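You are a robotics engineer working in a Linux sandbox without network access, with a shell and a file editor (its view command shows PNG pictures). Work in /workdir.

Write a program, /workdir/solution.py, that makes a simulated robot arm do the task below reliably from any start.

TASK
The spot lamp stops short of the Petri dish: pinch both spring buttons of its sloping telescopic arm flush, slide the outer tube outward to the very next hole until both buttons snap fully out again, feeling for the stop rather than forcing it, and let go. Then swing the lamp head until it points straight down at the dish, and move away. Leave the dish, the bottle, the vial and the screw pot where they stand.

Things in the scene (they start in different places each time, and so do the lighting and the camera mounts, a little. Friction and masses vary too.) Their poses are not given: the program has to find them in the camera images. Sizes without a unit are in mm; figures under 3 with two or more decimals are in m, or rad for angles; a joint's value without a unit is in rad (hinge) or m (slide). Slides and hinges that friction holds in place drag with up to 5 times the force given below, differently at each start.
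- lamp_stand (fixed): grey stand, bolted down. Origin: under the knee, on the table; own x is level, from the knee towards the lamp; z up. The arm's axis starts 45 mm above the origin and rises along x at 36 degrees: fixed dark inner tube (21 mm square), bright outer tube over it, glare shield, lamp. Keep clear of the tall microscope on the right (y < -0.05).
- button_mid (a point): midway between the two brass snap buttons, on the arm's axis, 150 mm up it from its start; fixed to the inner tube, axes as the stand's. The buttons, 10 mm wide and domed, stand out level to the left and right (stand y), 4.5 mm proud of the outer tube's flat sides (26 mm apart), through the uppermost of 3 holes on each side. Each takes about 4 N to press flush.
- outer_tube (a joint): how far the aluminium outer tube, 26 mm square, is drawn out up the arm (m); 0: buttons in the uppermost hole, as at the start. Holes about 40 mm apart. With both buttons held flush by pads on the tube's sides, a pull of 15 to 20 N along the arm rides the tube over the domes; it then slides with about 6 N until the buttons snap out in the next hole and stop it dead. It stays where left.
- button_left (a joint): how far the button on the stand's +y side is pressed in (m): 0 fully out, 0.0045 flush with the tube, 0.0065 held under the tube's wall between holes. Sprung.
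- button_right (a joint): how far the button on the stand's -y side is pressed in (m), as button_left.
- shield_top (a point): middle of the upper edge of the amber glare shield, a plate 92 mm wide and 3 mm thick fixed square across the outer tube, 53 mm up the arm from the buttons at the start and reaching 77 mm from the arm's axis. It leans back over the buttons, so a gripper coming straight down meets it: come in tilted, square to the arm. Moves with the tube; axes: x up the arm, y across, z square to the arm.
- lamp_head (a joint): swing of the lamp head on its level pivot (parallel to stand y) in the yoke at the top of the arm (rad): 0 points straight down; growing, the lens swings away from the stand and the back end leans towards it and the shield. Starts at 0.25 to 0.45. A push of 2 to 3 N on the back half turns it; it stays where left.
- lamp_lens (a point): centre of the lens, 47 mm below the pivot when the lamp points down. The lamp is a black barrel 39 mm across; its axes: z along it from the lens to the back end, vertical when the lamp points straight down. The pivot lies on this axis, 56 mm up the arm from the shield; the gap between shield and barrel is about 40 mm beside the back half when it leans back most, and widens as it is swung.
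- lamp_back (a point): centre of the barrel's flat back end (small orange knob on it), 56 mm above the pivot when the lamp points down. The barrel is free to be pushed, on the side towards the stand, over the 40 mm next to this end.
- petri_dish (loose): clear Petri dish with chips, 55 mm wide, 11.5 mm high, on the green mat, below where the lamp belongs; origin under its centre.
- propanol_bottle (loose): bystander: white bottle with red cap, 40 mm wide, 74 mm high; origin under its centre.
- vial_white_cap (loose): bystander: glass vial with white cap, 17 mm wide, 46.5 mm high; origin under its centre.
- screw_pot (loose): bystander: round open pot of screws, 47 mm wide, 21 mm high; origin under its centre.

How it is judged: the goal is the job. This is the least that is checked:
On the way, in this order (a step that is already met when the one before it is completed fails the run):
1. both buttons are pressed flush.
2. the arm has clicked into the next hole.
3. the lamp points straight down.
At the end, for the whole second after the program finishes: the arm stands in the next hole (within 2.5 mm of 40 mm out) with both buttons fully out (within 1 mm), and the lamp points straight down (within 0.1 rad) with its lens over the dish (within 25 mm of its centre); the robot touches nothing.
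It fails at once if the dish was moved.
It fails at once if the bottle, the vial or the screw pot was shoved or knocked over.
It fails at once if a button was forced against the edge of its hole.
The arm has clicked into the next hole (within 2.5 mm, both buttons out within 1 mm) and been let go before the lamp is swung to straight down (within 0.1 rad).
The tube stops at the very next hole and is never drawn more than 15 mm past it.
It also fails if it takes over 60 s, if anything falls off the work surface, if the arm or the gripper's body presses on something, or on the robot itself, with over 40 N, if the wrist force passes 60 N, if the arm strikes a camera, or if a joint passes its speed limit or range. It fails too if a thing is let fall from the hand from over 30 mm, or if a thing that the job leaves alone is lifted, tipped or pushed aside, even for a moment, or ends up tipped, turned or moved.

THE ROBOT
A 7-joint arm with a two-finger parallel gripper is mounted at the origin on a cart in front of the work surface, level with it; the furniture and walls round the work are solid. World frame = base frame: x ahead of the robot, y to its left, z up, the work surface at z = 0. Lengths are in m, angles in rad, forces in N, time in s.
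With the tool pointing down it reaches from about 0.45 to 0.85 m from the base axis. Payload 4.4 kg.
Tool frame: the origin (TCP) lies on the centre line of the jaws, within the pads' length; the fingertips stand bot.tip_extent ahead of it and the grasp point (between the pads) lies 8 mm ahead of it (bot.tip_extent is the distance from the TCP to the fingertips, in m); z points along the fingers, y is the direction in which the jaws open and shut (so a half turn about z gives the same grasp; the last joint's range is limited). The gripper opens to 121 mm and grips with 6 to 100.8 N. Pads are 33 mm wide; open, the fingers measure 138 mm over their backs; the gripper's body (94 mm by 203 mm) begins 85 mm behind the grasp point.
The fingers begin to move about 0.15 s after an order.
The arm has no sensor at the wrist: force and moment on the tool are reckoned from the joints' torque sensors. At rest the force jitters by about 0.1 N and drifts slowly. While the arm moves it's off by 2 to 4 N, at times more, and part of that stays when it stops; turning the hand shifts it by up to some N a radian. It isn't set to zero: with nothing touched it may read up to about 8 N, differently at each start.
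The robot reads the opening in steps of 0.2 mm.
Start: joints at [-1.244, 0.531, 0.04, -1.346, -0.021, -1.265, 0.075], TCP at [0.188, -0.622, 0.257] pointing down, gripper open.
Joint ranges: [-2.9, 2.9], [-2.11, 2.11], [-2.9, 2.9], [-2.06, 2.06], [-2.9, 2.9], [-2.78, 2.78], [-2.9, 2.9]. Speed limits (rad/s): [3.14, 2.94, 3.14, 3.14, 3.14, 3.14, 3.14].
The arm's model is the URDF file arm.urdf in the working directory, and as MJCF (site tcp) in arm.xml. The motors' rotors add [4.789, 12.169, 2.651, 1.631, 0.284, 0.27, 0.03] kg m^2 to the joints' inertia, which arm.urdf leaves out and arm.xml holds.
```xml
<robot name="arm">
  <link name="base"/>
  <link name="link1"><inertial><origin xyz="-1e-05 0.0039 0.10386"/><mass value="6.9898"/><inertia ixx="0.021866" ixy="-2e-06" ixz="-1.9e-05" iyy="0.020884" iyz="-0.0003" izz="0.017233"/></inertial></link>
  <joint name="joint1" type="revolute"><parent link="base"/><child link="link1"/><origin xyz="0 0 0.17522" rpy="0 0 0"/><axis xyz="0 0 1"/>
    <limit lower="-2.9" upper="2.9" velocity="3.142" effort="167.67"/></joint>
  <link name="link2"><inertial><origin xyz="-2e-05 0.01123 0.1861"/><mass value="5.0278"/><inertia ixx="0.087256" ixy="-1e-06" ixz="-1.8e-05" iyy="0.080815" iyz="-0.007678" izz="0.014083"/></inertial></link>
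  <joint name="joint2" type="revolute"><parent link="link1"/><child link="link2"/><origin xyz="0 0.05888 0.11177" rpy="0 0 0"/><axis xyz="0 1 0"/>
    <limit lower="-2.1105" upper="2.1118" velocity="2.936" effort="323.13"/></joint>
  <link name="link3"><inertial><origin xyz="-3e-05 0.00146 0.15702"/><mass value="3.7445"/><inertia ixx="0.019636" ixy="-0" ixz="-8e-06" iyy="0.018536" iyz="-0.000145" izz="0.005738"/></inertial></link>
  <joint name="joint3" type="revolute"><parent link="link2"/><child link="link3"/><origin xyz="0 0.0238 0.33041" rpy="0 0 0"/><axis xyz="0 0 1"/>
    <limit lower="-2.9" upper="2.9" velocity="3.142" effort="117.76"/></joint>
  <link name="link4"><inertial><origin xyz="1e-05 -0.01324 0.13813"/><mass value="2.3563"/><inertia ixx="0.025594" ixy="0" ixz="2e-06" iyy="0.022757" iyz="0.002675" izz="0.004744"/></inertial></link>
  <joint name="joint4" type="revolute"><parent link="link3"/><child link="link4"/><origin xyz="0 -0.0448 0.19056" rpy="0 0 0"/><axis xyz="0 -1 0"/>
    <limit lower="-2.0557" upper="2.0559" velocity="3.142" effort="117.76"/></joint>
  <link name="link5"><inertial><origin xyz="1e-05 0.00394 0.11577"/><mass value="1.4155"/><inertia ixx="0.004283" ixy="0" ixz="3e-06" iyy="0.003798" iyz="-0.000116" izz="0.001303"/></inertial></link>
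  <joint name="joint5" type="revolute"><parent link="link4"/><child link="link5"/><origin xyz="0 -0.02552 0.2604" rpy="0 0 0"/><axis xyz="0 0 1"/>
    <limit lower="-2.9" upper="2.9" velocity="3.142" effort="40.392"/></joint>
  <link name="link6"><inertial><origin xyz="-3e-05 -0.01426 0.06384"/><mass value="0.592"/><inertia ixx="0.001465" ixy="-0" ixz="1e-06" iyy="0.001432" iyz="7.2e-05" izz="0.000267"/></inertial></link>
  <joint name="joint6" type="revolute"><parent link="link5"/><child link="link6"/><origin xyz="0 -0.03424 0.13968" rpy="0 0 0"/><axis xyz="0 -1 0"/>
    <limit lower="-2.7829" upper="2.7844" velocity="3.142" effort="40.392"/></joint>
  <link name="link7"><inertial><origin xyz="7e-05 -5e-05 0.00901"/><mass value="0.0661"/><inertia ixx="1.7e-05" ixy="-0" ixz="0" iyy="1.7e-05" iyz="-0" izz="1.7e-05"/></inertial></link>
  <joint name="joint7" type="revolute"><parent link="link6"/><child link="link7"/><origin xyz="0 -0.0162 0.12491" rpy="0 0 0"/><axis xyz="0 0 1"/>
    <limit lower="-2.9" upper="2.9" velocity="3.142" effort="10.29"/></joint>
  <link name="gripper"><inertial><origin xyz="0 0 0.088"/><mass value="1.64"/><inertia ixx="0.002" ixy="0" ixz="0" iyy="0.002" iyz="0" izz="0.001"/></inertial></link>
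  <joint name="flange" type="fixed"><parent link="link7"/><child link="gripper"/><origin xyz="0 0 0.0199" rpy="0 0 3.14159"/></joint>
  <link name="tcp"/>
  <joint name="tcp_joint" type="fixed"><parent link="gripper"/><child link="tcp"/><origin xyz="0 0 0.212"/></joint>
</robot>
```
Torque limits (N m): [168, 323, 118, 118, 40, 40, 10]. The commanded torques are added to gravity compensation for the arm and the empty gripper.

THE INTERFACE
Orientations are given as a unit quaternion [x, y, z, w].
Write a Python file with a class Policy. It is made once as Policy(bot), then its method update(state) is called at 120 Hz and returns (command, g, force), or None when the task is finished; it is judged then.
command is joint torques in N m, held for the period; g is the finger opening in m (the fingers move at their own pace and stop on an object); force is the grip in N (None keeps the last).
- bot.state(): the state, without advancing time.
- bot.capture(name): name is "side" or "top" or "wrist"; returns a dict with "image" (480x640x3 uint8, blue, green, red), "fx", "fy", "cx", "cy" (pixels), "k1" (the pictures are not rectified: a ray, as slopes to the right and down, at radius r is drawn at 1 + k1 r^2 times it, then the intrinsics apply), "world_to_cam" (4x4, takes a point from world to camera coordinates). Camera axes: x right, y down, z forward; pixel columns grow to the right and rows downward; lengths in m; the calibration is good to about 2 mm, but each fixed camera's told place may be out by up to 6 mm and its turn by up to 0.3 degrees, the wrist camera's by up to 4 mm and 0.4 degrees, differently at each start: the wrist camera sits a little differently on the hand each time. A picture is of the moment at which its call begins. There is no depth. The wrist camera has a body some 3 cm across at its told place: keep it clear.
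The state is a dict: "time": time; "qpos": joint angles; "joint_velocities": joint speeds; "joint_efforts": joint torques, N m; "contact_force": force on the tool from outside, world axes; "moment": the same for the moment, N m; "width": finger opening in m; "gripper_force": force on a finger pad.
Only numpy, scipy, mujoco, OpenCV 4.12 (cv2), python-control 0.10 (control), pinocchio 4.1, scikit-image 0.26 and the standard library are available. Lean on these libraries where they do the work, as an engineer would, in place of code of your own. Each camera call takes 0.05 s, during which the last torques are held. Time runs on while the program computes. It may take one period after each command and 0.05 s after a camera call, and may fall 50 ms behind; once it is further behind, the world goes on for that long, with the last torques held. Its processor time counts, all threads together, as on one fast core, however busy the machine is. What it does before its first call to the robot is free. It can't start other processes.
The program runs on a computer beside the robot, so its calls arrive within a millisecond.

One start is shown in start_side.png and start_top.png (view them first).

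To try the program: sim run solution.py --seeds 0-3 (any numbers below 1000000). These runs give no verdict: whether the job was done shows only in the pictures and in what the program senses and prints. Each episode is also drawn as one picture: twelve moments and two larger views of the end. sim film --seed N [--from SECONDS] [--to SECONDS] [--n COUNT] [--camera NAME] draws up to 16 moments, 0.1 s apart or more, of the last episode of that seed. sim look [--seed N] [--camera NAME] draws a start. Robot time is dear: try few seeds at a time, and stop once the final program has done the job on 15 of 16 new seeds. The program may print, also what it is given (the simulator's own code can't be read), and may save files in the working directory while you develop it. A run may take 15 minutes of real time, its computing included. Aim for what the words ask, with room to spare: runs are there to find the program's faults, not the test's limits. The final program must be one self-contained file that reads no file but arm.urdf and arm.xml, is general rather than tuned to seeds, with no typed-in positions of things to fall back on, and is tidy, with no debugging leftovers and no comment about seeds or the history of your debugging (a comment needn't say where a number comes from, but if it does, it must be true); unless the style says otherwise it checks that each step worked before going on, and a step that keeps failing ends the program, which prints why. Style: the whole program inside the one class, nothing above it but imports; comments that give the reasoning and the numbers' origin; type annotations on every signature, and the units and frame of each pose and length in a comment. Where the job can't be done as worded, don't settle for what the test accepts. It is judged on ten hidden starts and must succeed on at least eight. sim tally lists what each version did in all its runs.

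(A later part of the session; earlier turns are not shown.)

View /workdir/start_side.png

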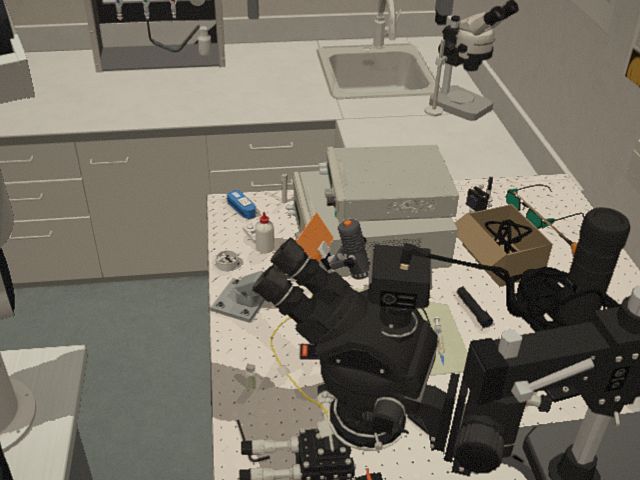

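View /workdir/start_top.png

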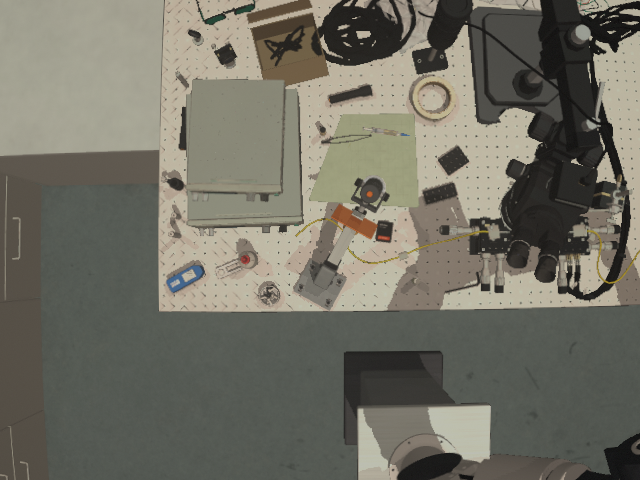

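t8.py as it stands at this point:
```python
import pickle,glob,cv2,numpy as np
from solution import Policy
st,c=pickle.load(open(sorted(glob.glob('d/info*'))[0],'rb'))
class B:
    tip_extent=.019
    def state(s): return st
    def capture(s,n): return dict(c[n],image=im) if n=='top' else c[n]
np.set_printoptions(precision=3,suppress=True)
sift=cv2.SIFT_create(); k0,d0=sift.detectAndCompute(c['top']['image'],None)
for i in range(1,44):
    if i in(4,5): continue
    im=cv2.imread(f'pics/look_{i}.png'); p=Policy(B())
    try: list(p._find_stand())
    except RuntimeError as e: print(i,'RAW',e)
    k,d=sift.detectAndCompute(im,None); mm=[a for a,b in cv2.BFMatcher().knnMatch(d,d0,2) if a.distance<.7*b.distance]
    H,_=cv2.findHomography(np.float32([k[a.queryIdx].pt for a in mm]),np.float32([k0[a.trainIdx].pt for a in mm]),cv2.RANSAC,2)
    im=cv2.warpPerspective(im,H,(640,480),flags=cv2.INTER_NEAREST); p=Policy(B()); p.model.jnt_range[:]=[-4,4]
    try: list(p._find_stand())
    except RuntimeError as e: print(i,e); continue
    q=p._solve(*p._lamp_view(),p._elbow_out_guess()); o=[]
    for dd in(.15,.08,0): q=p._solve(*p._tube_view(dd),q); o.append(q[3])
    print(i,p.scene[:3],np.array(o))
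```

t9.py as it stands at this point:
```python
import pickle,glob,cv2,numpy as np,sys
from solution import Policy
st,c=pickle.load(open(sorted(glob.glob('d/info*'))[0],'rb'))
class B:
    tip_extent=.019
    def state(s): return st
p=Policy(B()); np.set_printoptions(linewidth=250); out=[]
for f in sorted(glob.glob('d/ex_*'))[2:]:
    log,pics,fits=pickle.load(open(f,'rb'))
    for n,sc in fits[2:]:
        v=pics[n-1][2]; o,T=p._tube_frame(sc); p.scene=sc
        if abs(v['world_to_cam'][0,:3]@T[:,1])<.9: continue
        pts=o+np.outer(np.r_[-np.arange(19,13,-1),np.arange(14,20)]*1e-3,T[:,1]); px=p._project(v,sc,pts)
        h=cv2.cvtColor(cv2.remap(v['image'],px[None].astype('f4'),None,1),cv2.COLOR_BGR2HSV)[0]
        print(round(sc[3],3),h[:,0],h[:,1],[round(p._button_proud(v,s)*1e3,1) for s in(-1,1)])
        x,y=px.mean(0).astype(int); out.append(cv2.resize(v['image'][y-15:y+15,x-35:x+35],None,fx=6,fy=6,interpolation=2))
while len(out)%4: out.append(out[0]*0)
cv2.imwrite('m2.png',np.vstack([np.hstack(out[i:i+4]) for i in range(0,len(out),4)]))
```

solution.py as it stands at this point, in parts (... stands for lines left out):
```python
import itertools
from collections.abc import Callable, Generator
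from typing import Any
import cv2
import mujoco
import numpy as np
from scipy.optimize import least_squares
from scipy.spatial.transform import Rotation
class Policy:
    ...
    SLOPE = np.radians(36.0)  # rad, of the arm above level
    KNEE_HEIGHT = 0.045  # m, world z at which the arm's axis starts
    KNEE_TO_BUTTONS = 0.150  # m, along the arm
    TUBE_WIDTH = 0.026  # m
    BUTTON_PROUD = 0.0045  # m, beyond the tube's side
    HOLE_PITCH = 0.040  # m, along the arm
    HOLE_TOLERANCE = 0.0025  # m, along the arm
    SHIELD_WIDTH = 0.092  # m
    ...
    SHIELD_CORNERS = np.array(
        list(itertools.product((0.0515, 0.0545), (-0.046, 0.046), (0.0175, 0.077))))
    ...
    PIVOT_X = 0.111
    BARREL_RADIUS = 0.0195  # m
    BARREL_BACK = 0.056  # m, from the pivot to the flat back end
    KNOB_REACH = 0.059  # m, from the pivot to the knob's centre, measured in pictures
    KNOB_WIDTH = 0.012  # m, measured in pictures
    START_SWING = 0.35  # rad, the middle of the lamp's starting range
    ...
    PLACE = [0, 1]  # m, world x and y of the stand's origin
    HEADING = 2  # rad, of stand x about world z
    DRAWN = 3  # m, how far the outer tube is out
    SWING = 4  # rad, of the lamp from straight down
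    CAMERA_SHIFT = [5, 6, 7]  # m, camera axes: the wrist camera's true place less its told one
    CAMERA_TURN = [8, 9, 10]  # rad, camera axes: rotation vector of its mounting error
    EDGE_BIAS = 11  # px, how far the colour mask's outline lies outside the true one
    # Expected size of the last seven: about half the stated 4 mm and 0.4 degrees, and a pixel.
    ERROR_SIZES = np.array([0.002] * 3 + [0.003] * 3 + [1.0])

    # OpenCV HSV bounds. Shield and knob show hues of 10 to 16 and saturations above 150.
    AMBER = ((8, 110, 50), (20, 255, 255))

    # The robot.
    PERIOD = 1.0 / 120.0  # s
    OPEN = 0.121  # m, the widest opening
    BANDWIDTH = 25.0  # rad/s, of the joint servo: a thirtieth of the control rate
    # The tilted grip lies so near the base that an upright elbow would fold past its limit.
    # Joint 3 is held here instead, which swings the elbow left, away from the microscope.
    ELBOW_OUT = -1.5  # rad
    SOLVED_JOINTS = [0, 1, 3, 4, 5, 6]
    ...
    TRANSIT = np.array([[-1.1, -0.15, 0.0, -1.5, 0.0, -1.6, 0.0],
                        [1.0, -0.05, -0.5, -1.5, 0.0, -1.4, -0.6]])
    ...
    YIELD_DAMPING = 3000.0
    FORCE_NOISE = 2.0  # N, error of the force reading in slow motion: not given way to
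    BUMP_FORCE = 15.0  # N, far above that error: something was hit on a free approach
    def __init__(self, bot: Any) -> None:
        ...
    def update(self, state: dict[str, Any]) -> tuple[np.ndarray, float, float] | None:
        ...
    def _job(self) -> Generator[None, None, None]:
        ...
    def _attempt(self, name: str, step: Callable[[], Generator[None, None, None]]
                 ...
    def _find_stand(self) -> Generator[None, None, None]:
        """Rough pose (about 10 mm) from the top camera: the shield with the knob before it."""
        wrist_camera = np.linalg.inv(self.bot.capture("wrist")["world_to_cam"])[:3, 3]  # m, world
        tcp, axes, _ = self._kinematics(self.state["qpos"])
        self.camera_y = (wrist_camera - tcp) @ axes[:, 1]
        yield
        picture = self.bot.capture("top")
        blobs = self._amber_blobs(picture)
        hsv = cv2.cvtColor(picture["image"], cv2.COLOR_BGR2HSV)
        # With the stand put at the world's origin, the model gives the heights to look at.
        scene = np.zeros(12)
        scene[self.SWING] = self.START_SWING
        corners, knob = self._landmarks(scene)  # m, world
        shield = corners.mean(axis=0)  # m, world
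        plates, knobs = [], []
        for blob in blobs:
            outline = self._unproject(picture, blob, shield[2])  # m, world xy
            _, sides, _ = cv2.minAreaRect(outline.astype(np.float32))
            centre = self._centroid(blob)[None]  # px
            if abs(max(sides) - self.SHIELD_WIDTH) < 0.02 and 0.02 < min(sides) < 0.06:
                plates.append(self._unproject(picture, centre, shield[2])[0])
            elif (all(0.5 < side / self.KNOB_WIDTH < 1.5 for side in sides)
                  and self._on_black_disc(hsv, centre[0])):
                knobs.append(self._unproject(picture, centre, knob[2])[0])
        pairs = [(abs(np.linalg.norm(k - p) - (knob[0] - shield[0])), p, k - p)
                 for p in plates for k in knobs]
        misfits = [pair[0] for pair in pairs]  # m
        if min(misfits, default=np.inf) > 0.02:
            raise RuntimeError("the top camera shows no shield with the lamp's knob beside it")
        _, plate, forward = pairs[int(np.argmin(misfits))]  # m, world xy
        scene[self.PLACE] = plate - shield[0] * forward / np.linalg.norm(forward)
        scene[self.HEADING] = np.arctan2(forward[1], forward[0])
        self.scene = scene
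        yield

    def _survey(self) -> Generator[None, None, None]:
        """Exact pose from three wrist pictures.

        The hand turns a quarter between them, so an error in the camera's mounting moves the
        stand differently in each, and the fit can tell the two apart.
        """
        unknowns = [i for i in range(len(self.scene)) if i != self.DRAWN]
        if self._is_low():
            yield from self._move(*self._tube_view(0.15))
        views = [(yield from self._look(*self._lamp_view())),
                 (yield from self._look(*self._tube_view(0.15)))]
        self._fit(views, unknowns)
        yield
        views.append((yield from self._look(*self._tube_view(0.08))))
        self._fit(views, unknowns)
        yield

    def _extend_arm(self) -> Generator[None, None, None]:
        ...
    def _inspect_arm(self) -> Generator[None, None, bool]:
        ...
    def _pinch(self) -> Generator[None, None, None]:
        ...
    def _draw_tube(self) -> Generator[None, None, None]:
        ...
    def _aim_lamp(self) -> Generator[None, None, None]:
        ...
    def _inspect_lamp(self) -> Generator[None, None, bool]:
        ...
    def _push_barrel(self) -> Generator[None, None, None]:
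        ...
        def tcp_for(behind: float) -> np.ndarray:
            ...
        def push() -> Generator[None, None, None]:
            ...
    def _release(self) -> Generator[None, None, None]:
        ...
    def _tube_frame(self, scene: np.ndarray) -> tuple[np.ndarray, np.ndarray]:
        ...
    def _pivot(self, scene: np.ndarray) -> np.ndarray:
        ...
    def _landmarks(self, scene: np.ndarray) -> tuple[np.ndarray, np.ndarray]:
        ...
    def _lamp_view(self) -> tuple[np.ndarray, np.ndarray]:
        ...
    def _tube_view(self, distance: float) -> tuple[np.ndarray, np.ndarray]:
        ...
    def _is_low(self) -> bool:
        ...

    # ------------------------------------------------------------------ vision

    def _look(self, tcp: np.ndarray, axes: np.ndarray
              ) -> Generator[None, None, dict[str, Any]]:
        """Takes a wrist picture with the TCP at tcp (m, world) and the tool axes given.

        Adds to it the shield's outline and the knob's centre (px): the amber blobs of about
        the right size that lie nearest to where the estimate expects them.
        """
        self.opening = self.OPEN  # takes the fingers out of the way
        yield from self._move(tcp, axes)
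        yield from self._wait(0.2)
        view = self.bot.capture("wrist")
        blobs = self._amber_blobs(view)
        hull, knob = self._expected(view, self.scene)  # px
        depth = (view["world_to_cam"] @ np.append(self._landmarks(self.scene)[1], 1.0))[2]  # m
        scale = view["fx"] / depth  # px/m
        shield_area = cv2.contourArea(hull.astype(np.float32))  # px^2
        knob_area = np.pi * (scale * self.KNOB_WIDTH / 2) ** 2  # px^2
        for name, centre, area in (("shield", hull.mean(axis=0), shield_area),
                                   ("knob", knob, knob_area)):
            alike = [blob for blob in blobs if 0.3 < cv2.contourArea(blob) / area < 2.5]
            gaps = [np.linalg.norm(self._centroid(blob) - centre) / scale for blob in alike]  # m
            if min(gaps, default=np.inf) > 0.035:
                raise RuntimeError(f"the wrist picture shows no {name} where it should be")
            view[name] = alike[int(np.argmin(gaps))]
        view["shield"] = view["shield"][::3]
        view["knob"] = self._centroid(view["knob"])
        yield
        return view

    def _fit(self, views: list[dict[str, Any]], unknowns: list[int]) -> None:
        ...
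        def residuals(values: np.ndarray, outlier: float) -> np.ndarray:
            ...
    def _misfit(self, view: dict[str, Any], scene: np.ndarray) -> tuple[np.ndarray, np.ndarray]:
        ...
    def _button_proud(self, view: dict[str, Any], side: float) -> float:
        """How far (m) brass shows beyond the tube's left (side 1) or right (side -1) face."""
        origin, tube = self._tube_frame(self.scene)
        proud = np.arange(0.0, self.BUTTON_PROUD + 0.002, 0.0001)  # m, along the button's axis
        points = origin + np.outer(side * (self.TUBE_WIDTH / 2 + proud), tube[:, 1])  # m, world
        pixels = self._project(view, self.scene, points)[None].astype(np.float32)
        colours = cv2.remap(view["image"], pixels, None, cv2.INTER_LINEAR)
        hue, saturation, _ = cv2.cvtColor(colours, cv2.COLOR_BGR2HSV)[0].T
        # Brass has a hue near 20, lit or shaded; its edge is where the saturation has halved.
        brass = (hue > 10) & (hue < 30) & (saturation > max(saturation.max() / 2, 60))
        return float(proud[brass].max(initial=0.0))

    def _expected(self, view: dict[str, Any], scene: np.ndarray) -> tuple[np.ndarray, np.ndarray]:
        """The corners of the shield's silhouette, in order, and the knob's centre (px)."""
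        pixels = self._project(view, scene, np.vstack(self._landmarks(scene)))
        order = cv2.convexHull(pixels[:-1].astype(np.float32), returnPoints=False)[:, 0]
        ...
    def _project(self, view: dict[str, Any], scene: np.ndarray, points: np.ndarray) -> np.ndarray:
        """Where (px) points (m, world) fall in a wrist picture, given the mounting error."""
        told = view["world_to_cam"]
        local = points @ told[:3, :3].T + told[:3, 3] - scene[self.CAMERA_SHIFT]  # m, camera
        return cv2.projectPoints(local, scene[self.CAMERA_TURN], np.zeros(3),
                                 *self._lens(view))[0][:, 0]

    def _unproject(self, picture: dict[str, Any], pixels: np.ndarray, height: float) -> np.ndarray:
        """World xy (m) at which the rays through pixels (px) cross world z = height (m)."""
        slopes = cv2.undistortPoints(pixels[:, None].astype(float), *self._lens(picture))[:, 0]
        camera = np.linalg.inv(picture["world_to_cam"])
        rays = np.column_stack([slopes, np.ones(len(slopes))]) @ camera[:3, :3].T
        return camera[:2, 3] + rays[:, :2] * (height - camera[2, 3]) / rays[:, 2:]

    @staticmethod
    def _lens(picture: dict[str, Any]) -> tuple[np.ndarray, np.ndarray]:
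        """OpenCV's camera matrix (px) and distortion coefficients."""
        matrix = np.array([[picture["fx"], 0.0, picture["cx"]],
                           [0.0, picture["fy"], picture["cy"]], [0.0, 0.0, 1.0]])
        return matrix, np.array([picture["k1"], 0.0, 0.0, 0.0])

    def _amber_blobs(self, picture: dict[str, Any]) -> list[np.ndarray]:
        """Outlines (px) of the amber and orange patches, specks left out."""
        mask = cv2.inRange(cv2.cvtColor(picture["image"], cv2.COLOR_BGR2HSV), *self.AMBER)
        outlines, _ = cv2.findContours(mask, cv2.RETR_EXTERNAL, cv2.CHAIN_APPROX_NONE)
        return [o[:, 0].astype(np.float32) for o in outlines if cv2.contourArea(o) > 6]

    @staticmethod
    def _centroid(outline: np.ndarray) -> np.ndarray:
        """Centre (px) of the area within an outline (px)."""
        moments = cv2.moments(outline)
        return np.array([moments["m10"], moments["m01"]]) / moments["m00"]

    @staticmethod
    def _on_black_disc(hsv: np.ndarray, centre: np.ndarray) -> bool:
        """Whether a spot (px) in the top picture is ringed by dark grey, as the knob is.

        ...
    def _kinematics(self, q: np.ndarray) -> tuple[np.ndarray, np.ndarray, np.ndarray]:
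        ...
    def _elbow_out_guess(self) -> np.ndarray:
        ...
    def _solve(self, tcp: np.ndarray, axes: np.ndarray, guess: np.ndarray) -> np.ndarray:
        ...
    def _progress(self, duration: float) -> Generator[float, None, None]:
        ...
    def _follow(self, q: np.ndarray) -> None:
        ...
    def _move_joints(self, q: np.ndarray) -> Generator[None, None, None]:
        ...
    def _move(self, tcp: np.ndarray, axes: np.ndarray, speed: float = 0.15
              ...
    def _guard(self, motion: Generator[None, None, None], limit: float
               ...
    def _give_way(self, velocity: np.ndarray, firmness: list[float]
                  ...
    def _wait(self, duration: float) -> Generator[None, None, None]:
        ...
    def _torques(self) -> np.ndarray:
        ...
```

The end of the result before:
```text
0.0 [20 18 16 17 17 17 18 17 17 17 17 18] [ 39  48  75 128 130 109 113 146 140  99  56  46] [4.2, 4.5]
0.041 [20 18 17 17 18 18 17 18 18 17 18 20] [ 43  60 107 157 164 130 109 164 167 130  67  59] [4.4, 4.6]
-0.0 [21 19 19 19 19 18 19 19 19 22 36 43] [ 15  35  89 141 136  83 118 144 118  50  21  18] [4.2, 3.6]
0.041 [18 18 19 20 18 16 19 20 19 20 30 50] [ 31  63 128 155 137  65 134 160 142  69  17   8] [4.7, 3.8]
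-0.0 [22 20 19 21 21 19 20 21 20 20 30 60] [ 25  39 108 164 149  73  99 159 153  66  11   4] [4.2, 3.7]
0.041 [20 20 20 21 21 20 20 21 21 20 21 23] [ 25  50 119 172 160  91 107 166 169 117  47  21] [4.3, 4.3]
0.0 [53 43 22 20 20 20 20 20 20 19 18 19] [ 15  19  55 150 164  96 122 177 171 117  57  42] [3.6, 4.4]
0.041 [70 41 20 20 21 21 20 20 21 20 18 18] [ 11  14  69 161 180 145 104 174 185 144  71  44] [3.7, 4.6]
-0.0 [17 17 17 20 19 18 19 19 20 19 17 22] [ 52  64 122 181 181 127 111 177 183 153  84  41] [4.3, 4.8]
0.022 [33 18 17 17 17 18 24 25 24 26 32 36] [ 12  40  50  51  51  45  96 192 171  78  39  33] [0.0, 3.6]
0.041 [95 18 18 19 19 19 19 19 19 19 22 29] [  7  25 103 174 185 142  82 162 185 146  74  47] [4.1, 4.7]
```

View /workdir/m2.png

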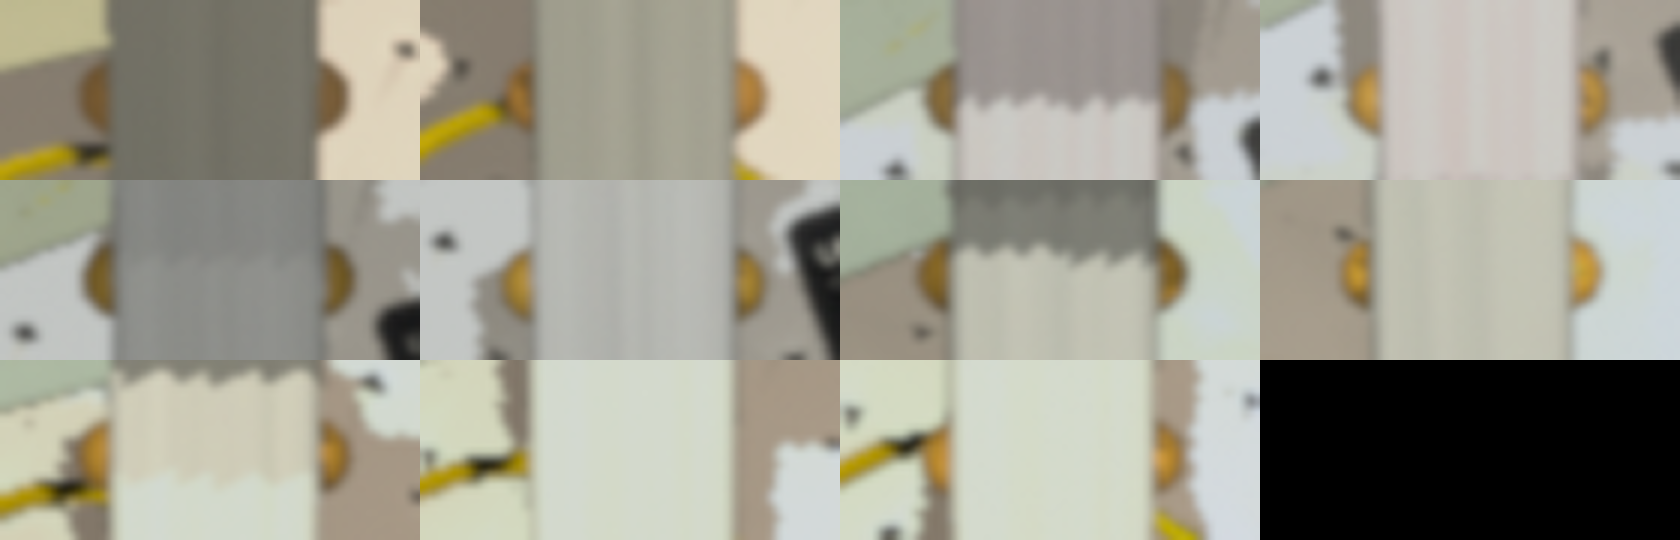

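```bash
cd /workdir; python - <<'E'
s=open('solution.py').read()
def rep(a,b,n=1):
    global s
    assert s.count(a)==n,a
    s=s.replace(a,b)
rep('''        colours = cv2.remap(view["image"], pixels, None, cv2.INTER_LINEAR)
        hue, saturation, _ = cv2.cvtColor(colours, cv2.COLOR_BGR2HSV)[0].T
        # Brass has a hue near 20, lit or shaded; its edge is where the saturation has halved.
        brass = (hue > 10) & (hue < 30) & (saturation > max(saturation.max() / 2, 60))
''','''        colours = cv2.remap(view["image"], pixels, None, cv2.INTER_LINEAR)
        hue, saturation, _ = cv2.cvtColor(colours, cv2.COLOR_BGR2HSV)[0].T
        column, row = np.rint(view["knob"]).astype(int)
        knob_hue = int(cv2.cvtColor(view["image"], cv2.COLOR_BGR2HSV)[row, column, 0])
        # Hues shift with the light, so they are compared with the knob's: brass lies about 5
        # above it, the yellow cable on the table about 10. A button's edge is where the
        # saturation has halved.
        brass = ((hue >= knob_hue) & (hue <= knob_hue + 8)
                 & (saturation > max(saturation.max() / 2, 60)))
''')
rep("Exact pose from","Fine pose from")
open('solution.py','w').write(s)
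E
sed -i "s/print(round(sc\[3\],3),h\[:,0\],h\[:,1\],/k=v['knob'].round().astype(int); print(round(sc[3],3),h[:,0].astype(int)-int(cv2.cvtColor(v['image'],cv2.COLOR_BGR2HSV)[k[1],k[0],0]),/" t9.py; python t9.py
```

```text
0.0 [7 5 3 4 4 4 5 4 4 4 4 5] [4.2, 4.5]
0.041 [7 5 4 4 5 5 4 5 5 4 5 7] [4.4, 4.6]
-0.0 [ 4  2  2  2  2  1  2  2  2  5 19 26] [4.2, 3.6]
0.041 [ 1  1  2  3  1 -1  2  3  2  3 13 33] [4.7, 3.8]
-0.0 [ 3  1  0  2  2  0  1  2  1  1 11 41] [4.2, 3.7]
0.041 [1 1 1 2 2 1 1 2 2 1 2 4] [4.3, 4.3]
0.0 [35 25  4  2  2  2  2  2  2  1  0  1] [3.6, 4.4]
0.041 [52 23  2  2  3  3  2  2  3  2  0  0] [3.7, 4.6]
-0.0 [-3 -3 -3  0 -1 -2 -1 -1  0 -1 -3  2] [3.0, 3.0]
0.022 [13 -2 -3 -3 -3 -2  4  5  4  6 12 16] [0.0, 3.6]
0.041 [75 -2 -2 -1 -1 -1 -1 -1 -1 -1  2  9] [0.0, 4.7]
```

```bash
cd /workdir; python - <<'E'
import pickle,glob,cv2,numpy as np
np.set_printoptions(linewidth=200)
for f in sorted(glob.glob('d/ex_*'))[1:]:
    log,pics,fits=pickle.load(open(f,'rb')); print(f)
    for _,_,v in pics[2:7]:
        if 'knob' in v and np.ndim(v['knob'])==1:
            o=v.get('shield',v.get('outline'))
            h=cv2.cvtColor(v['image'],cv2.COLOR_BGR2HSV); k=v['knob'].round().astype(int); mk=np.zeros((480,640),'u1'); cv2.fillPoly(mk,[o.astype('i4')],1); mk=cv2.erode(mk,np.ones((3,3)))
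            print('  knob',h[k[1],k[0]],'shield',np.percentile(h[mk>0],[1,50,99],axis=0).T.ravel().astype(int))
E
```

```text
d/ex_1799218019_1390.pkl
  knob [ 15 244 232] shield [ 12  14  14 198 208 238 129 155 201]
  knob [ 16 244 235] shield [ 13  14  15 146 209 242 129 151 221]
  knob [ 16 244 237] shield [ 13  14  15 146 209 243 132 151 227]
d/ex_1799218151_1467.pkl
  knob [ 12 171 166] shield [ 12  12  13 183 195 205 191 207 227]
  knob [ 12 205 218] shield [ 12  12  13 156 180 194 156 174 204]
  knob [ 13 211 221] shield [ 12  12  13 155 186 204 159 179 214]
  knob [ 13 211 221] shield [ 12  12  13 154 186 205 157 179 213]
  knob [ 13 220 221] shield [ 12  12  13 170 189 206 160 179 213]
d/ex_1799218311_1585.pkl
  knob [ 13 213 217] shield [ 10  12  14 176 195 203 169 190 218]
  knob [ 17 203 202] shield [ 12  13  15 150 186 204 150 172 197]
  knob [ 17 209 204] shield [ 12  13  15 147 187 206 146 162 202]
  knob [ 17 209 203] shield [ 12  13  15 147 186 206 146 162 202]
  knob [ 17 208 205] shield [ 12  13  15 166 186 206 147 163 204]
d/ex_1799218311_1587.pkl
  knob [ 17 243 217] shield [ 12  15  16 205 239 241 157 179 198]
  knob [ 19 226 193] shield [ 13  14  16 162 212 238 141 155 187]
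  knob [ 19 234 195] shield [ 13  14  16 161 212 241 140 154 194]
  knob [ 19 233 194] shield [ 13  14  16 161 212 239 140 154 193]
  knob [ 19 228 197] shield [ 14  14  16 194 212 241 141 155 195]
d/ex_1799218311_1588.pkl
  knob [ 13 238 150] shield [ 12  14  16 193 236 242 170 199 221]
  knob [ 18 212 202] shield [ 13  14  17 167 212 241 149 165 195]
  knob [ 18 211 204] shield [ 13  14  17 165 211 241 149 166 202]
  knob [ 18 211 204] shield [ 13  14  17 164 210 241 149 166 202]
  knob [ 18 211 207] shield [ 13  14  17 193 211 241 150 168 205]
d/ex_1799218538_1993.pkl
  knob [ 14 239 163] shield [ 12  14  16 194 238 242 187 200 223]
  knob [ 20 228 206] shield [ 12  14  17 151 211 239 146 164 202]
  knob [ 20 237 212] shield [ 12  13  17 154 212 242 150 167 212]
  knob [ 20 235 212] shield [ 12  13  17 154 212 242 150 167 212]
  knob [ 20 236 212] shield [ 12  13  17 169 212 242 150 167 212]
```

```bash
cd /workdir; python - <<'E'
s=open('solution.py').read()
def rep(a,b,n=1):
    global s
    assert s.count(a)==n,a
    s=s.replace(a,b)
def between(a,b,new):
    global s
    i=s.index(a); j=s.index(b,i); s=s[:i]+new+s[j:]
between('        column, row = np.rint(view["knob"])','        return float(proud[brass]','''        columns, rows = view["shield"].astype(int).T
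        amber = np.median(cv2.cvtColor(view["image"], cv2.COLOR_BGR2HSV)[rows, columns, 0])
        # Hues shift with the light, so they are compared with the shield's: brass lies about 6
        # above it, the yellow cable on the table about 11. A button's edge is where the
        # saturation has halved.
        brass = (hue >= amber) & (hue <= amber + 9) & (saturation > max(saturation.max() / 2, 60))
''')
between("    # OpenCV HSV bounds.","\n    # The robot.",'''    # OpenCV HSV bounds; in pictures both parts have saturations above about 150. The shield's
    # hues are 10 to 17, and its bound keeps out the yellow cable. Strong light turns the knob
    # yellow, but on the black barrel it has nothing to be confused with.
    SHIELD_COLOUR = ((8, 110, 50), (20, 255, 255))
    KNOB_COLOUR = ((7, 110, 50), (32, 255, 255))
''')
rep('''        blobs = self._amber_blobs(picture)
''','')
between("        plates, knobs = [], []\n","        pairs = [",'''        plates, knobs = [], []  # m, world xy of the candidates
        for blob in self._blobs(picture, self.SHIELD_COLOUR):
            centre, (short, long) = self._footprint(picture, blob, shield[2])
            if abs(long - self.SHIELD_WIDTH) < 0.02 and 0.02 < short < 0.06:
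                plates.append(centre)
        for blob in self._blobs(picture, self.KNOB_COLOUR):
            centre, (short, long) = self._footprint(picture, blob, knob[2])
            if (0.5 * self.KNOB_WIDTH < short and long < 1.5 * self.KNOB_WIDTH
                    and self._on_black_disc(hsv, self._centroid(blob))):
                knobs.append(centre)
''')
rep("        blobs = self._amber_blobs(view)\n","")
rep('''        for name, centre, area in (("shield", hull.mean(axis=0), shield_area),
                                   ("knob", knob, knob_area)):
            alike = [blob for blob in blobs if 0.3 < cv2.contourArea(blob) / area < 2.5]
''','''        for name, colour, centre, area in (
                ("shield", self.SHIELD_COLOUR, hull.mean(axis=0), shield_area),
                ("knob", self.KNOB_COLOUR, knob, knob_area)):
            alike = [blob for blob in self._blobs(view, colour)
                     if 0.3 < cv2.contourArea(blob) / area < 2.5]
''')
rep("the amber blobs of about\n        the right size","the blobs of about the\n        right colour and size")
between("    def _unproject(","    @staticmethod\n    def _lens",'''    def _footprint(self, picture: dict[str, Any], outline: np.ndarray, height: float
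                   ) -> tuple[np.ndarray, list[float]]:
        """Centre (m, world xy) and short and long side (m) of an outline (px).

        The outline is taken to lie level, at world z = height (m).
        """
        slopes = cv2.undistortPoints(outline[:, None], *self._lens(picture))[:, 0]
        camera = np.linalg.inv(picture["world_to_cam"])
        rays = np.column_stack([slopes, np.ones(len(slopes))]) @ camera[:3, :3].T
        points = camera[:2, 3] + rays[:, :2] * (height - camera[2, 3]) / rays[:, 2:]  # m, world
        points = points.astype(np.float32)
        return self._centroid(points), sorted(cv2.minAreaRect(points)[1])

''')
between("    def _amber_blobs(","        outlines, _ =",'''    @staticmethod
    def _blobs(picture: dict[str, Any], colour: tuple[tuple[int, ...], ...]) -> list[np.ndarray]:
        """Outlines (px) of the patches within a pair of HSV bounds, specks left out."""
        mask = cv2.inRange(cv2.cvtColor(picture["image"], cv2.COLOR_BGR2HSV), *colour)
''')
rep('"""Centre (px) of the area within an outline (px)."""','"""Centre of the area within an outline, in the outline\'s own units and frame."""')
open('solution.py','w').write(s)
E
sed -i "s/        v=pics\[n-1\]\[2\]; o,T/        v=pics[n-1][2]; v.setdefault('shield',v.get('outline')); o,T/; s/-int(cv2.cvtColor(v\['image'\],cv2.COLOR_BGR2HSV)\[k\[1\],k\[0\],0\])/-np.median(cv2.cvtColor(v['image'],cv2.COLOR_BGR2HSV)[v['shield'][:,1].astype(int),v['shield'][:,0].astype(int),0])/" t9.py; python t9.py; python t8.py | awk '{print $1,$2,$3,$4,$5}' | paste - - -; awk 'length>100' solution.py; sed -n '/def _release/,$p' solution.py
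```

```text
0.0 [8. 6. 4. 5. 5. 5. 6. 5. 5. 5. 5. 6.] [4.2, 4.5]
0.041 [8. 6. 5. 5. 6. 6. 5. 6. 6. 5. 6. 8.] [4.4, 4.6]
-0.0 [ 9.  7.  7.  7.  7.  6.  7.  7.  7. 10. 24. 31.] [4.2, 3.6]
0.041 [ 6.  6.  7.  8.  6.  4.  7.  8.  7.  8. 18. 38.] [4.7, 3.8]
-0.0 [ 9.  7.  6.  8.  8.  6.  7.  8.  7.  7. 17. 47.] [4.2, 3.7]
0.041 [ 7.  7.  7.  8.  8.  7.  7.  8.  8.  7.  8. 10.] [4.3, 4.3]
0.0 [40. 30.  9.  7.  7.  7.  7.  7.  7.  6.  5.  6.] [3.6, 4.4]
0.041 [57. 28.  7.  7.  8.  8.  7.  7.  8.  7.  5.  5.] [3.7, 4.6]
-0.0 [ 5.  5.  5.  8.  7.  6.  7.  7.  8.  7.  5. 10.] [4.3, 4.8]
0.022 [20.  5.  4.  4.  4.  5. 11. 12. 11. 13. 19. 23.] [0.0, 0.0]
0.041 [83.  6.  6.  7.  7.  7.  7.  7.  7.  7. 10. 17.] [4.1, 4.7]
1 [ 0.455 0.264 -0.317]	2 [ 0.449 0.206 -0.505]	3 [ 0.445 0.2 -0.383]
6 [ 0.462 0.226 -0.522]	7 [ 0.461 0.248 -0.45	8 [ 0.455 0.21 -0.426]
9 [ 0.457 0.261 -0.515]	10 [ 0.452 0.263 -0.338]	11 [ 0.465 0.207 -0.354]
12 [ 0.463 0.198 -0.495]	13 [ 0.448 0.223 -0.528]	14 [ 0.464 0.231 -0.532]
15 [ 0.465 0.213 -0.41	16 [ 0.449 0.235 -0.491]	17 [ 0.45 0.198 -0.299]
18 [ 0.462 0.239 -0.481]	19 [ 0.459 0.264 -0.417]	20 [ 0.466 0.187 -0.423]
21 [ 0.459 0.224 -0.346]	22 [ 0.463 0.235 -0.444]	23 [ 0.457 0.252 -0.458]
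24 [ 0.464 0.226 -0.411]	25 [ 0.446 0.196 -0.369]	26 [ 0.448 0.253 -0.538]
27 [ 0.445 0.196 -0.402]	28 [ 0.458 0.192 -0.349]	29 [ 0.46 0.235 -0.348]
30 [ 0.448 0.26 -0.316]	31 [ 0.459 0.195 -0.437]	32 [ 0.463 0.263 -0.494]
33 [ 0.464 0.242 -0.487]	34 [ 0.462 0.189 -0.401]	35 [ 0.46 0.208 -0.412]
36 [ 0.462 0.195 -0.48	37 [ 0.46 0.188 -0.502]	38 [ 0.461 0.25 -0.355]
39 [ 0.46 0.227 -0.5	40 [ 0.443 0.257 -0.273]	41 [ 0.445 0.2 -0.31
42 [ 0.458 0.221 -0.433]	43 [ 0.463 0.251 -0.335]	
    def _release(self) -> Generator[None, None, None]:
        """Takes the load off, opens the jaws, and backs out along the fingers."""
        self.q_goal = self.state["qpos"].copy()  # slackens the servo's spring
        for _ in self._progress(0.4):
            yield from self._give_way(np.zeros(3), [self.FORCE_NOISE] * 3)
        self.opening = min(self.state["width"] + 0.030, self.OPEN)  # m
        yield from self._wait(0.6)
        self.engaged = False
        tcp, axes, _ = self._kinematics(self.q_goal)
        yield from self._move(tcp - 0.06 * axes[:, 2], axes)

    # ------------------------------------------------------------------ the lamp's geometry

    def _tube_frame(self, scene: np.ndarray) -> tuple[np.ndarray, np.ndarray]:
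        """Origin (m, world) and axes (columns, world) of the tube frame."""
        axes = Rotation.from_euler("ZY", [scene[self.HEADING], -self.SLOPE]).as_matrix()
        knee = np.append(scene[self.PLACE], self.KNEE_HEIGHT)
        return knee + self.KNEE_TO_BUTTONS * axes[:, 0], axes

    def _pivot(self, scene: np.ndarray) -> np.ndarray:
        """The lamp's pivot (m, world)."""
        origin, tube = self._tube_frame(scene)
        return origin + (self.PIVOT_X + scene[self.DRAWN]) * tube[:, 0]

    def _landmarks(self, scene: np.ndarray) -> tuple[np.ndarray, np.ndarray]:
        """The shield's eight corners and the knob's centre (m, world)."""
        origin, tube = self._tube_frame(scene)
        corners = origin + (self.SHIELD_CORNERS + [scene[self.DRAWN], 0.0, 0.0]) @ tube.T
        lean = self.SLOPE - scene[self.SWING]  # rad, of the barrel from tube z towards tube x
        knob = [self.PIVOT_X + scene[self.DRAWN] + self.KNOB_REACH * np.sin(lean), 0.0,
                self.KNOB_REACH * np.cos(lean)]  # m, tube frame
        return corners, origin + tube @ knob

    def _lamp_view(self) -> tuple[np.ndarray, np.ndarray]:
        """TCP (m, world) and tool axes: above the lamp, pointing down, jaws along stand x.

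        The camera is on the side away from the microscope. The offset (m, stand axes) puts
        lamp and shield above the fingers in the picture, and the fingertips 80 mm over the lamp.
        """
        x, y, z = Rotation.from_euler("z", self.scene[self.HEADING]).as_matrix().T
        tcp = self._pivot(self.scene) - 0.035 * x - 0.025 * y + 0.16 * z
        return tcp, np.column_stack([y, x, -z])

    def _tube_view(self, distance: float) -> tuple[np.ndarray, np.ndarray]:
        """TCP (m, world) and tool axes: square to the arm, the camera over its centre line.

        distance (m) is the TCP's tube z. From here the camera sees both buttons.
        """
        origin, tube = self._tube_frame(self.scene)
        tcp = origin + tube @ [self.scene[self.DRAWN], self.camera_y, distance]
        return tcp, tube * [1, -1, -1]

    def _is_low(self) -> bool:
        """Whether the fingertips are too low to pass over the shield and the lamp."""
        tips = self._kinematics(self.q_goal)[0][2] - self.bot.tip_extent  # m, world z
        return tips < self._pivot(self.scene)[2] + self.KNOB_REACH + 0.02

    # ------------------------------------------------------------------ vision

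    def _look(self, tcp: np.ndarray, axes: np.ndarray
              ) -> Generator[None, None, dict[str, Any]]:
        """Takes a wrist picture with the TCP at tcp (m, world) and the tool axes given.

        Adds to it the shield's outline and the knob's centre (px): the blobs of about the
        right colour and size that lie nearest to where the estimate expects them.
        """
        self.opening = self.OPEN  # takes the fingers out of the way
        yield from self._move(tcp, axes)
        yield from self._wait(0.2)
        view = self.bot.capture("wrist")
        hull, knob = self._expected(view, self.scene)  # px
        depth = (view["world_to_cam"] @ np.append(self._landmarks(self.scene)[1], 1.0))[2]  # m
        scale = view["fx"] / depth  # px/m
        shield_area = cv2.contourArea(hull.astype(np.float32))  # px^2
        knob_area = np.pi * (scale * self.KNOB_WIDTH / 2) ** 2  # px^2
        for name, colour, centre, area in (
                ("shield", self.SHIELD_COLOUR, hull.mean(axis=0), shield_area),
                ("knob", self.KNOB_COLOUR, knob, knob_area)):
            alike = [blob for blob in self._blobs(view, colour)
                     if 0.3 < cv2.contourArea(blob) / area < 2.5]
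            gaps = [np.linalg.norm(self._centroid(blob) - centre) / scale for blob in alike]  # m
            if min(gaps, default=np.inf) > 0.035:
                raise RuntimeError(f"the wrist picture shows no {name} where it should be")
            view[name] = alike[int(np.argmin(gaps))]
        view["shield"] = view["shield"][::3]
        view["knob"] = self._centroid(view["knob"])
        yield
        return view

    def _fit(self, views: list[dict[str, Any]], unknowns: list[int]) -> None:
        """Adjusts the listed entries of the scene estimate to match the wrist pictures."""
        scene = self.scene.copy()

        def residuals(values: np.ndarray, outlier: float) -> np.ndarray:
            scene[unknowns] = values
            parts = [scene[self.CAMERA_SHIFT[0]:] / self.ERROR_SIZES]
            for view in views:
                edge, knob = self._misfit(view, scene)
                # Outline points far off (px) belong to the shield's clamp or to something
                # orange behind it, and count for little. The knob's centre averages a whole
                # outline, so it counts for more.
                parts += [edge / np.sqrt(1 + (edge / outlier) ** 2), 3.0 * knob]
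            return np.concatenate(parts)

        for outlier in (10.0, 1.0):
            scene[unknowns] = least_squares(residuals, scene[unknowns], args=(outlier,),
                                            x_scale="jac", ftol=1e-3, max_nfev=15).x
        for view in views:
            edge, knob = self._misfit(view, scene)
            if np.median(np.abs(edge)) > 1.5 or np.linalg.norm(knob) > 3.0:  # px
                raise RuntimeError("the wrist pictures do not match the lamp's shape")
        self.scene = scene

    def _misfit(self, view: dict[str, Any], scene: np.ndarray) -> tuple[np.ndarray, np.ndarray]:
        """How far (px) each outline point lies outside the shield, and the knob's offset (px)."""
        hull, knob = self._expected(view, scene)
        sides = np.roll(hull, -1, axis=0) - hull
        outward = sides[:, ::-1] * [1, -1] / np.linalg.norm(sides, axis=1, keepdims=True)
        outside = ((view["shield"][:, None] - hull) * outward).sum(axis=2).max(axis=1)
        return outside - scene[self.EDGE_BIAS], view["knob"] - knob

    def _button_proud(self, view: dict[str, Any], side: float) -> float:
        """How far (m) brass shows beyond the tube's left (side 1) or right (side -1) face."""
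        origin, tube = self._tube_frame(self.scene)
        proud = np.arange(0.0, self.BUTTON_PROUD + 0.002, 0.0001)  # m, along the button's axis
        points = origin + np.outer(side * (self.TUBE_WIDTH / 2 + proud), tube[:, 1])  # m, world
        pixels = self._project(view, self.scene, points)[None].astype(np.float32)
        colours = cv2.remap(view["image"], pixels, None, cv2.INTER_LINEAR)
        hue, saturation, _ = cv2.cvtColor(colours, cv2.COLOR_BGR2HSV)[0].T
        columns, rows = view["shield"].astype(int).T
        amber = np.median(cv2.cvtColor(view["image"], cv2.COLOR_BGR2HSV)[rows, columns, 0])
        # Hues shift with the light, so they are compared with the shield's: brass lies about 6
        # above it, the yellow cable on the table about 11. A button's edge is where the
        # saturation has halved.
        brass = (hue >= amber) & (hue <= amber + 9) & (saturation > max(saturation.max() / 2, 60))
        return float(proud[brass].max(initial=0.0))

    def _expected(self, view: dict[str, Any], scene: np.ndarray) -> tuple[np.ndarray, np.ndarray]:
        """The corners of the shield's silhouette, in order, and the knob's centre (px)."""
        pixels = self._project(view, scene, np.vstack(self._landmarks(scene)))
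        order = cv2.convexHull(pixels[:-1].astype(np.float32), returnPoints=False)[:, 0]
        return pixels[order], pixels[-1]

    def _project(self, view: dict[str, Any], scene: np.ndarray, points: np.ndarray) -> np.ndarray:
        """Where (px) points (m, world) fall in a wrist picture, given the mounting error."""
        told = view["world_to_cam"]
        local = points @ told[:3, :3].T + told[:3, 3] - scene[self.CAMERA_SHIFT]  # m, camera
        return cv2.projectPoints(local, scene[self.CAMERA_TURN], np.zeros(3),
                                 *self._lens(view))[0][:, 0]

    def _footprint(self, picture: dict[str, Any], outline: np.ndarray, height: float
                   ) -> tuple[np.ndarray, list[float]]:
        """Centre (m, world xy) and short and long side (m) of an outline (px).

        The outline is taken to lie level, at world z = height (m).
        """
        slopes = cv2.undistortPoints(outline[:, None], *self._lens(picture))[:, 0]
        camera = np.linalg.inv(picture["world_to_cam"])
        rays = np.column_stack([slopes, np.ones(len(slopes))]) @ camera[:3, :3].T
        points = camera[:2, 3] + rays[:, :2] * (height - camera[2, 3]) / rays[:, 2:]  # m, world
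        points = points.astype(np.float32)
        return self._centroid(points), sorted(cv2.minAreaRect(points)[1])

    @staticmethod
    def _lens(picture: dict[str, Any]) -> tuple[np.ndarray, np.ndarray]:
        """OpenCV's camera matrix (px) and distortion coefficients."""
        matrix = np.array([[picture["fx"], 0.0, picture["cx"]],
                           [0.0, picture["fy"], picture["cy"]], [0.0, 0.0, 1.0]])
        return matrix, np.array([picture["k1"], 0.0, 0.0, 0.0])

    @staticmethod
    def _blobs(picture: dict[str, Any], colour: tuple[tuple[int, ...], ...]) -> list[np.ndarray]:
        """Outlines (px) of the patches within a pair of HSV bounds, specks left out."""
        mask = cv2.inRange(cv2.cvtColor(picture["image"], cv2.COLOR_BGR2HSV), *colour)
        outlines, _ = cv2.findContours(mask, cv2.RETR_EXTERNAL, cv2.CHAIN_APPROX_NONE)
        return [o[:, 0].astype(np.float32) for o in outlines if cv2.contourArea(o) > 6]

    @staticmethod
    def _centroid(outline: np.ndarray) -> np.ndarray:
        """Centre of the area within an outline, in the outline's own units and frame."""
        moments = cv2.moments(outline)
        return np.array([moments["m10"], moments["m01"]]) / moments["m00"]

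    @staticmethod
    def _on_black_disc(hsv: np.ndarray, centre: np.ndarray) -> bool:
        """Whether a spot (px) in the top picture is ringed by dark grey, as the knob is.

        The barrel's end has a radius of 10 px there, and the knob of 3 px.
        """
        ring = np.zeros(hsv.shape[:2], np.uint8)
        cv2.circle(ring, np.rint(centre).astype(int).tolist(), 6, 1)
        _, saturation, value = hsv[ring > 0].T
        bright = np.median(hsv[..., 2])  # mostly table, cabinets and floor
        return bool(np.mean((saturation < 100) & (value < bright)) > 0.85)

    # ------------------------------------------------------------------ motion

    def _kinematics(self, q: np.ndarray) -> tuple[np.ndarray, np.ndarray, np.ndarray]:
        """TCP (m, world), tool axes (columns, world) and Jacobian at joint angles q (rad)."""
        self.data.qpos[:] = q
        mujoco.mj_kinematics(self.model, self.data)
        mujoco.mj_comPos(self.model, self.data)
        site = self.data.site("tcp")
        jacobian = np.zeros((6, 7))
        mujoco.mj_jacSite(self.model, self.data, jacobian[:3], jacobian[3:], site.id)
        return site.xpos.copy(), site.xmat.reshape(3, 3).copy(), jacobian

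    def _elbow_out_guess(self) -> np.ndarray:
        """Joint angles (rad) from which _solve finds the posture with the elbow out."""
        guess = self.TRANSIT[-1].copy()
        guess[[1, 2, 4]] = 0.9, self.ELBOW_OUT, 0.9
        return guess

    def _solve(self, tcp: np.ndarray, axes: np.ndarray, guess: np.ndarray) -> np.ndarray:
        """Joint angles (rad) for a TCP (m, world) and tool axes, with joint 3 as in the guess."""
        q = guess.copy()
        low, high = self.model.jnt_range.T
        for _ in range(40):
            at, at_axes, jacobian = self._kinematics(q)
            error = np.append(tcp - at, Rotation.from_matrix(axes @ at_axes.T).as_rotvec())
            if np.abs(error).max() < 1e-7:
                if np.all((q > low + 0.02) & (q < high - 0.02)):
                    return q
                break
            step = np.linalg.solve(jacobian[:, self.SOLVED_JOINTS], error)
            q[self.SOLVED_JOINTS] += step / max(1.0, np.abs(step).max() / 0.3)
        raise RuntimeError(f"the hand cannot reach {np.round(tcp, 3)}")

    def _progress(self, duration: float) -> Generator[float, None, None]:
        """A minimum-jerk run from 0 to 1 over duration (s), one value per period."""
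        start = self.state["time"]
        x = 0.0
        while x < 1.0:
            x = min((self.state["time"] - start) / duration, 1.0)
            yield x**3 * (10 - 15 * x + 6 * x**2)

    def _follow(self, q: np.ndarray) -> None:
        """Makes q (rad) the servo's goal, with the speed and acceleration that this implies."""
        speed = (q - self.q_goal) / self.elapsed
        # A goal that yields follows a noisy force, and its acceleration would be mere noise.
        self.a_goal = np.zeros(7) if self.yielding else (speed - self.v_goal) / self.elapsed
        self.q_goal, self.v_goal = q, speed

    def _move_joints(self, q: np.ndarray) -> Generator[None, None, None]:
        """Moves to joint angles q (rad); no joint passes 1.9 rad/s (the limits are near 3)."""
        start = self.q_goal
        for share in self._progress(max(np.abs(q - start).max(), 1.4)):
            self._follow(start + share * (q - start))
            yield

    def _move(self, tcp: np.ndarray, axes: np.ndarray, speed: float = 0.15
              ) -> Generator[None, None, None]:
        """Moves in a straight line to a TCP (m, world) and tool axes, at a mean speed (m/s)."""
        start, start_axes, _ = self._kinematics(self.q_goal)
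        turn = Rotation.from_matrix(axes @ start_axes.T).as_rotvec()  # rad, world
        duration = max(np.linalg.norm(tcp - start) / speed, np.linalg.norm(turn) / 0.9)  # s
        if duration < 1e-4:
            return
        for share in self._progress(max(duration, 0.7)):
            turned = Rotation.from_rotvec(share * turn).as_matrix() @ start_axes
            self._follow(self._solve(start + share * (tcp - start), turned, self.q_goal))
            yield

    def _guard(self, motion: Generator[None, None, None], limit: float
               ) -> Generator[None, None, None]:
        """Carries out a motion near the lamp; fails if the force changes by over limit (N)."""
        self.force_zero, self.engaged = self.force.copy(), True
        for _ in motion:
            if np.linalg.norm(self.force - self.force_zero) > limit:
                raise RuntimeError(f"the hand met over {limit:.0f} N of resistance")
            yield

    def _give_way(self, velocity: np.ndarray, firmness: list[float]
                  ) -> Generator[None, None, None]:
        """One period of motion at a velocity (m/s, tool axes) that yields to contact.

        Along each tool axis the hand gives way to whatever force exceeds its firmness (N).
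        """
        self.yielding = True
        tcp, axes, _ = self._kinematics(self.q_goal)
        force = axes.T @ (self.force - self.force_zero)  # N, tool axes
        excess = force - np.clip(force, np.negative(firmness), firmness)
        step = (velocity + excess / self.YIELD_DAMPING) * self.elapsed  # m, tool axes
        self._follow(self._solve(tcp + axes @ step, axes, self.q_goal))
        yield

    def _wait(self, duration: float) -> Generator[None, None, None]:
        """Holds still for duration (s)."""
        self.v_goal, self.a_goal = np.zeros(7), np.zeros(7)
        for _ in self._progress(duration):
            yield

    def _torques(self) -> np.ndarray:
        """Computed-torque servo (N m).

        The integral works off the joints' friction. It rests while the hand yields, where it
        would wind up against the thing held, so the hand then acts as a damped spring.
        """
        error = self.q_goal - self.state["qpos"]
        self.data.qpos[:], self.data.qvel[:] = self.state["qpos"], self.v_goal
        mujoco.mj_forward(self.model, self.data)
        inertia = np.zeros((7, 7))
        mujoco.mj_fullM(self.model, self.data, inertia)
        spring = self.BANDWIDTH**2 * error
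        damper = 1.6 * self.BANDWIDTH * (self.v_goal - self.state["joint_velocities"])
        if not self.yielding:
            self.integral += inertia @ spring * self.PERIOD / 0.25  # settles in about 0.25 s
        return inertia @ (self.a_goal + spring + damper) + self.data.qfrc_bias + self.integral
```

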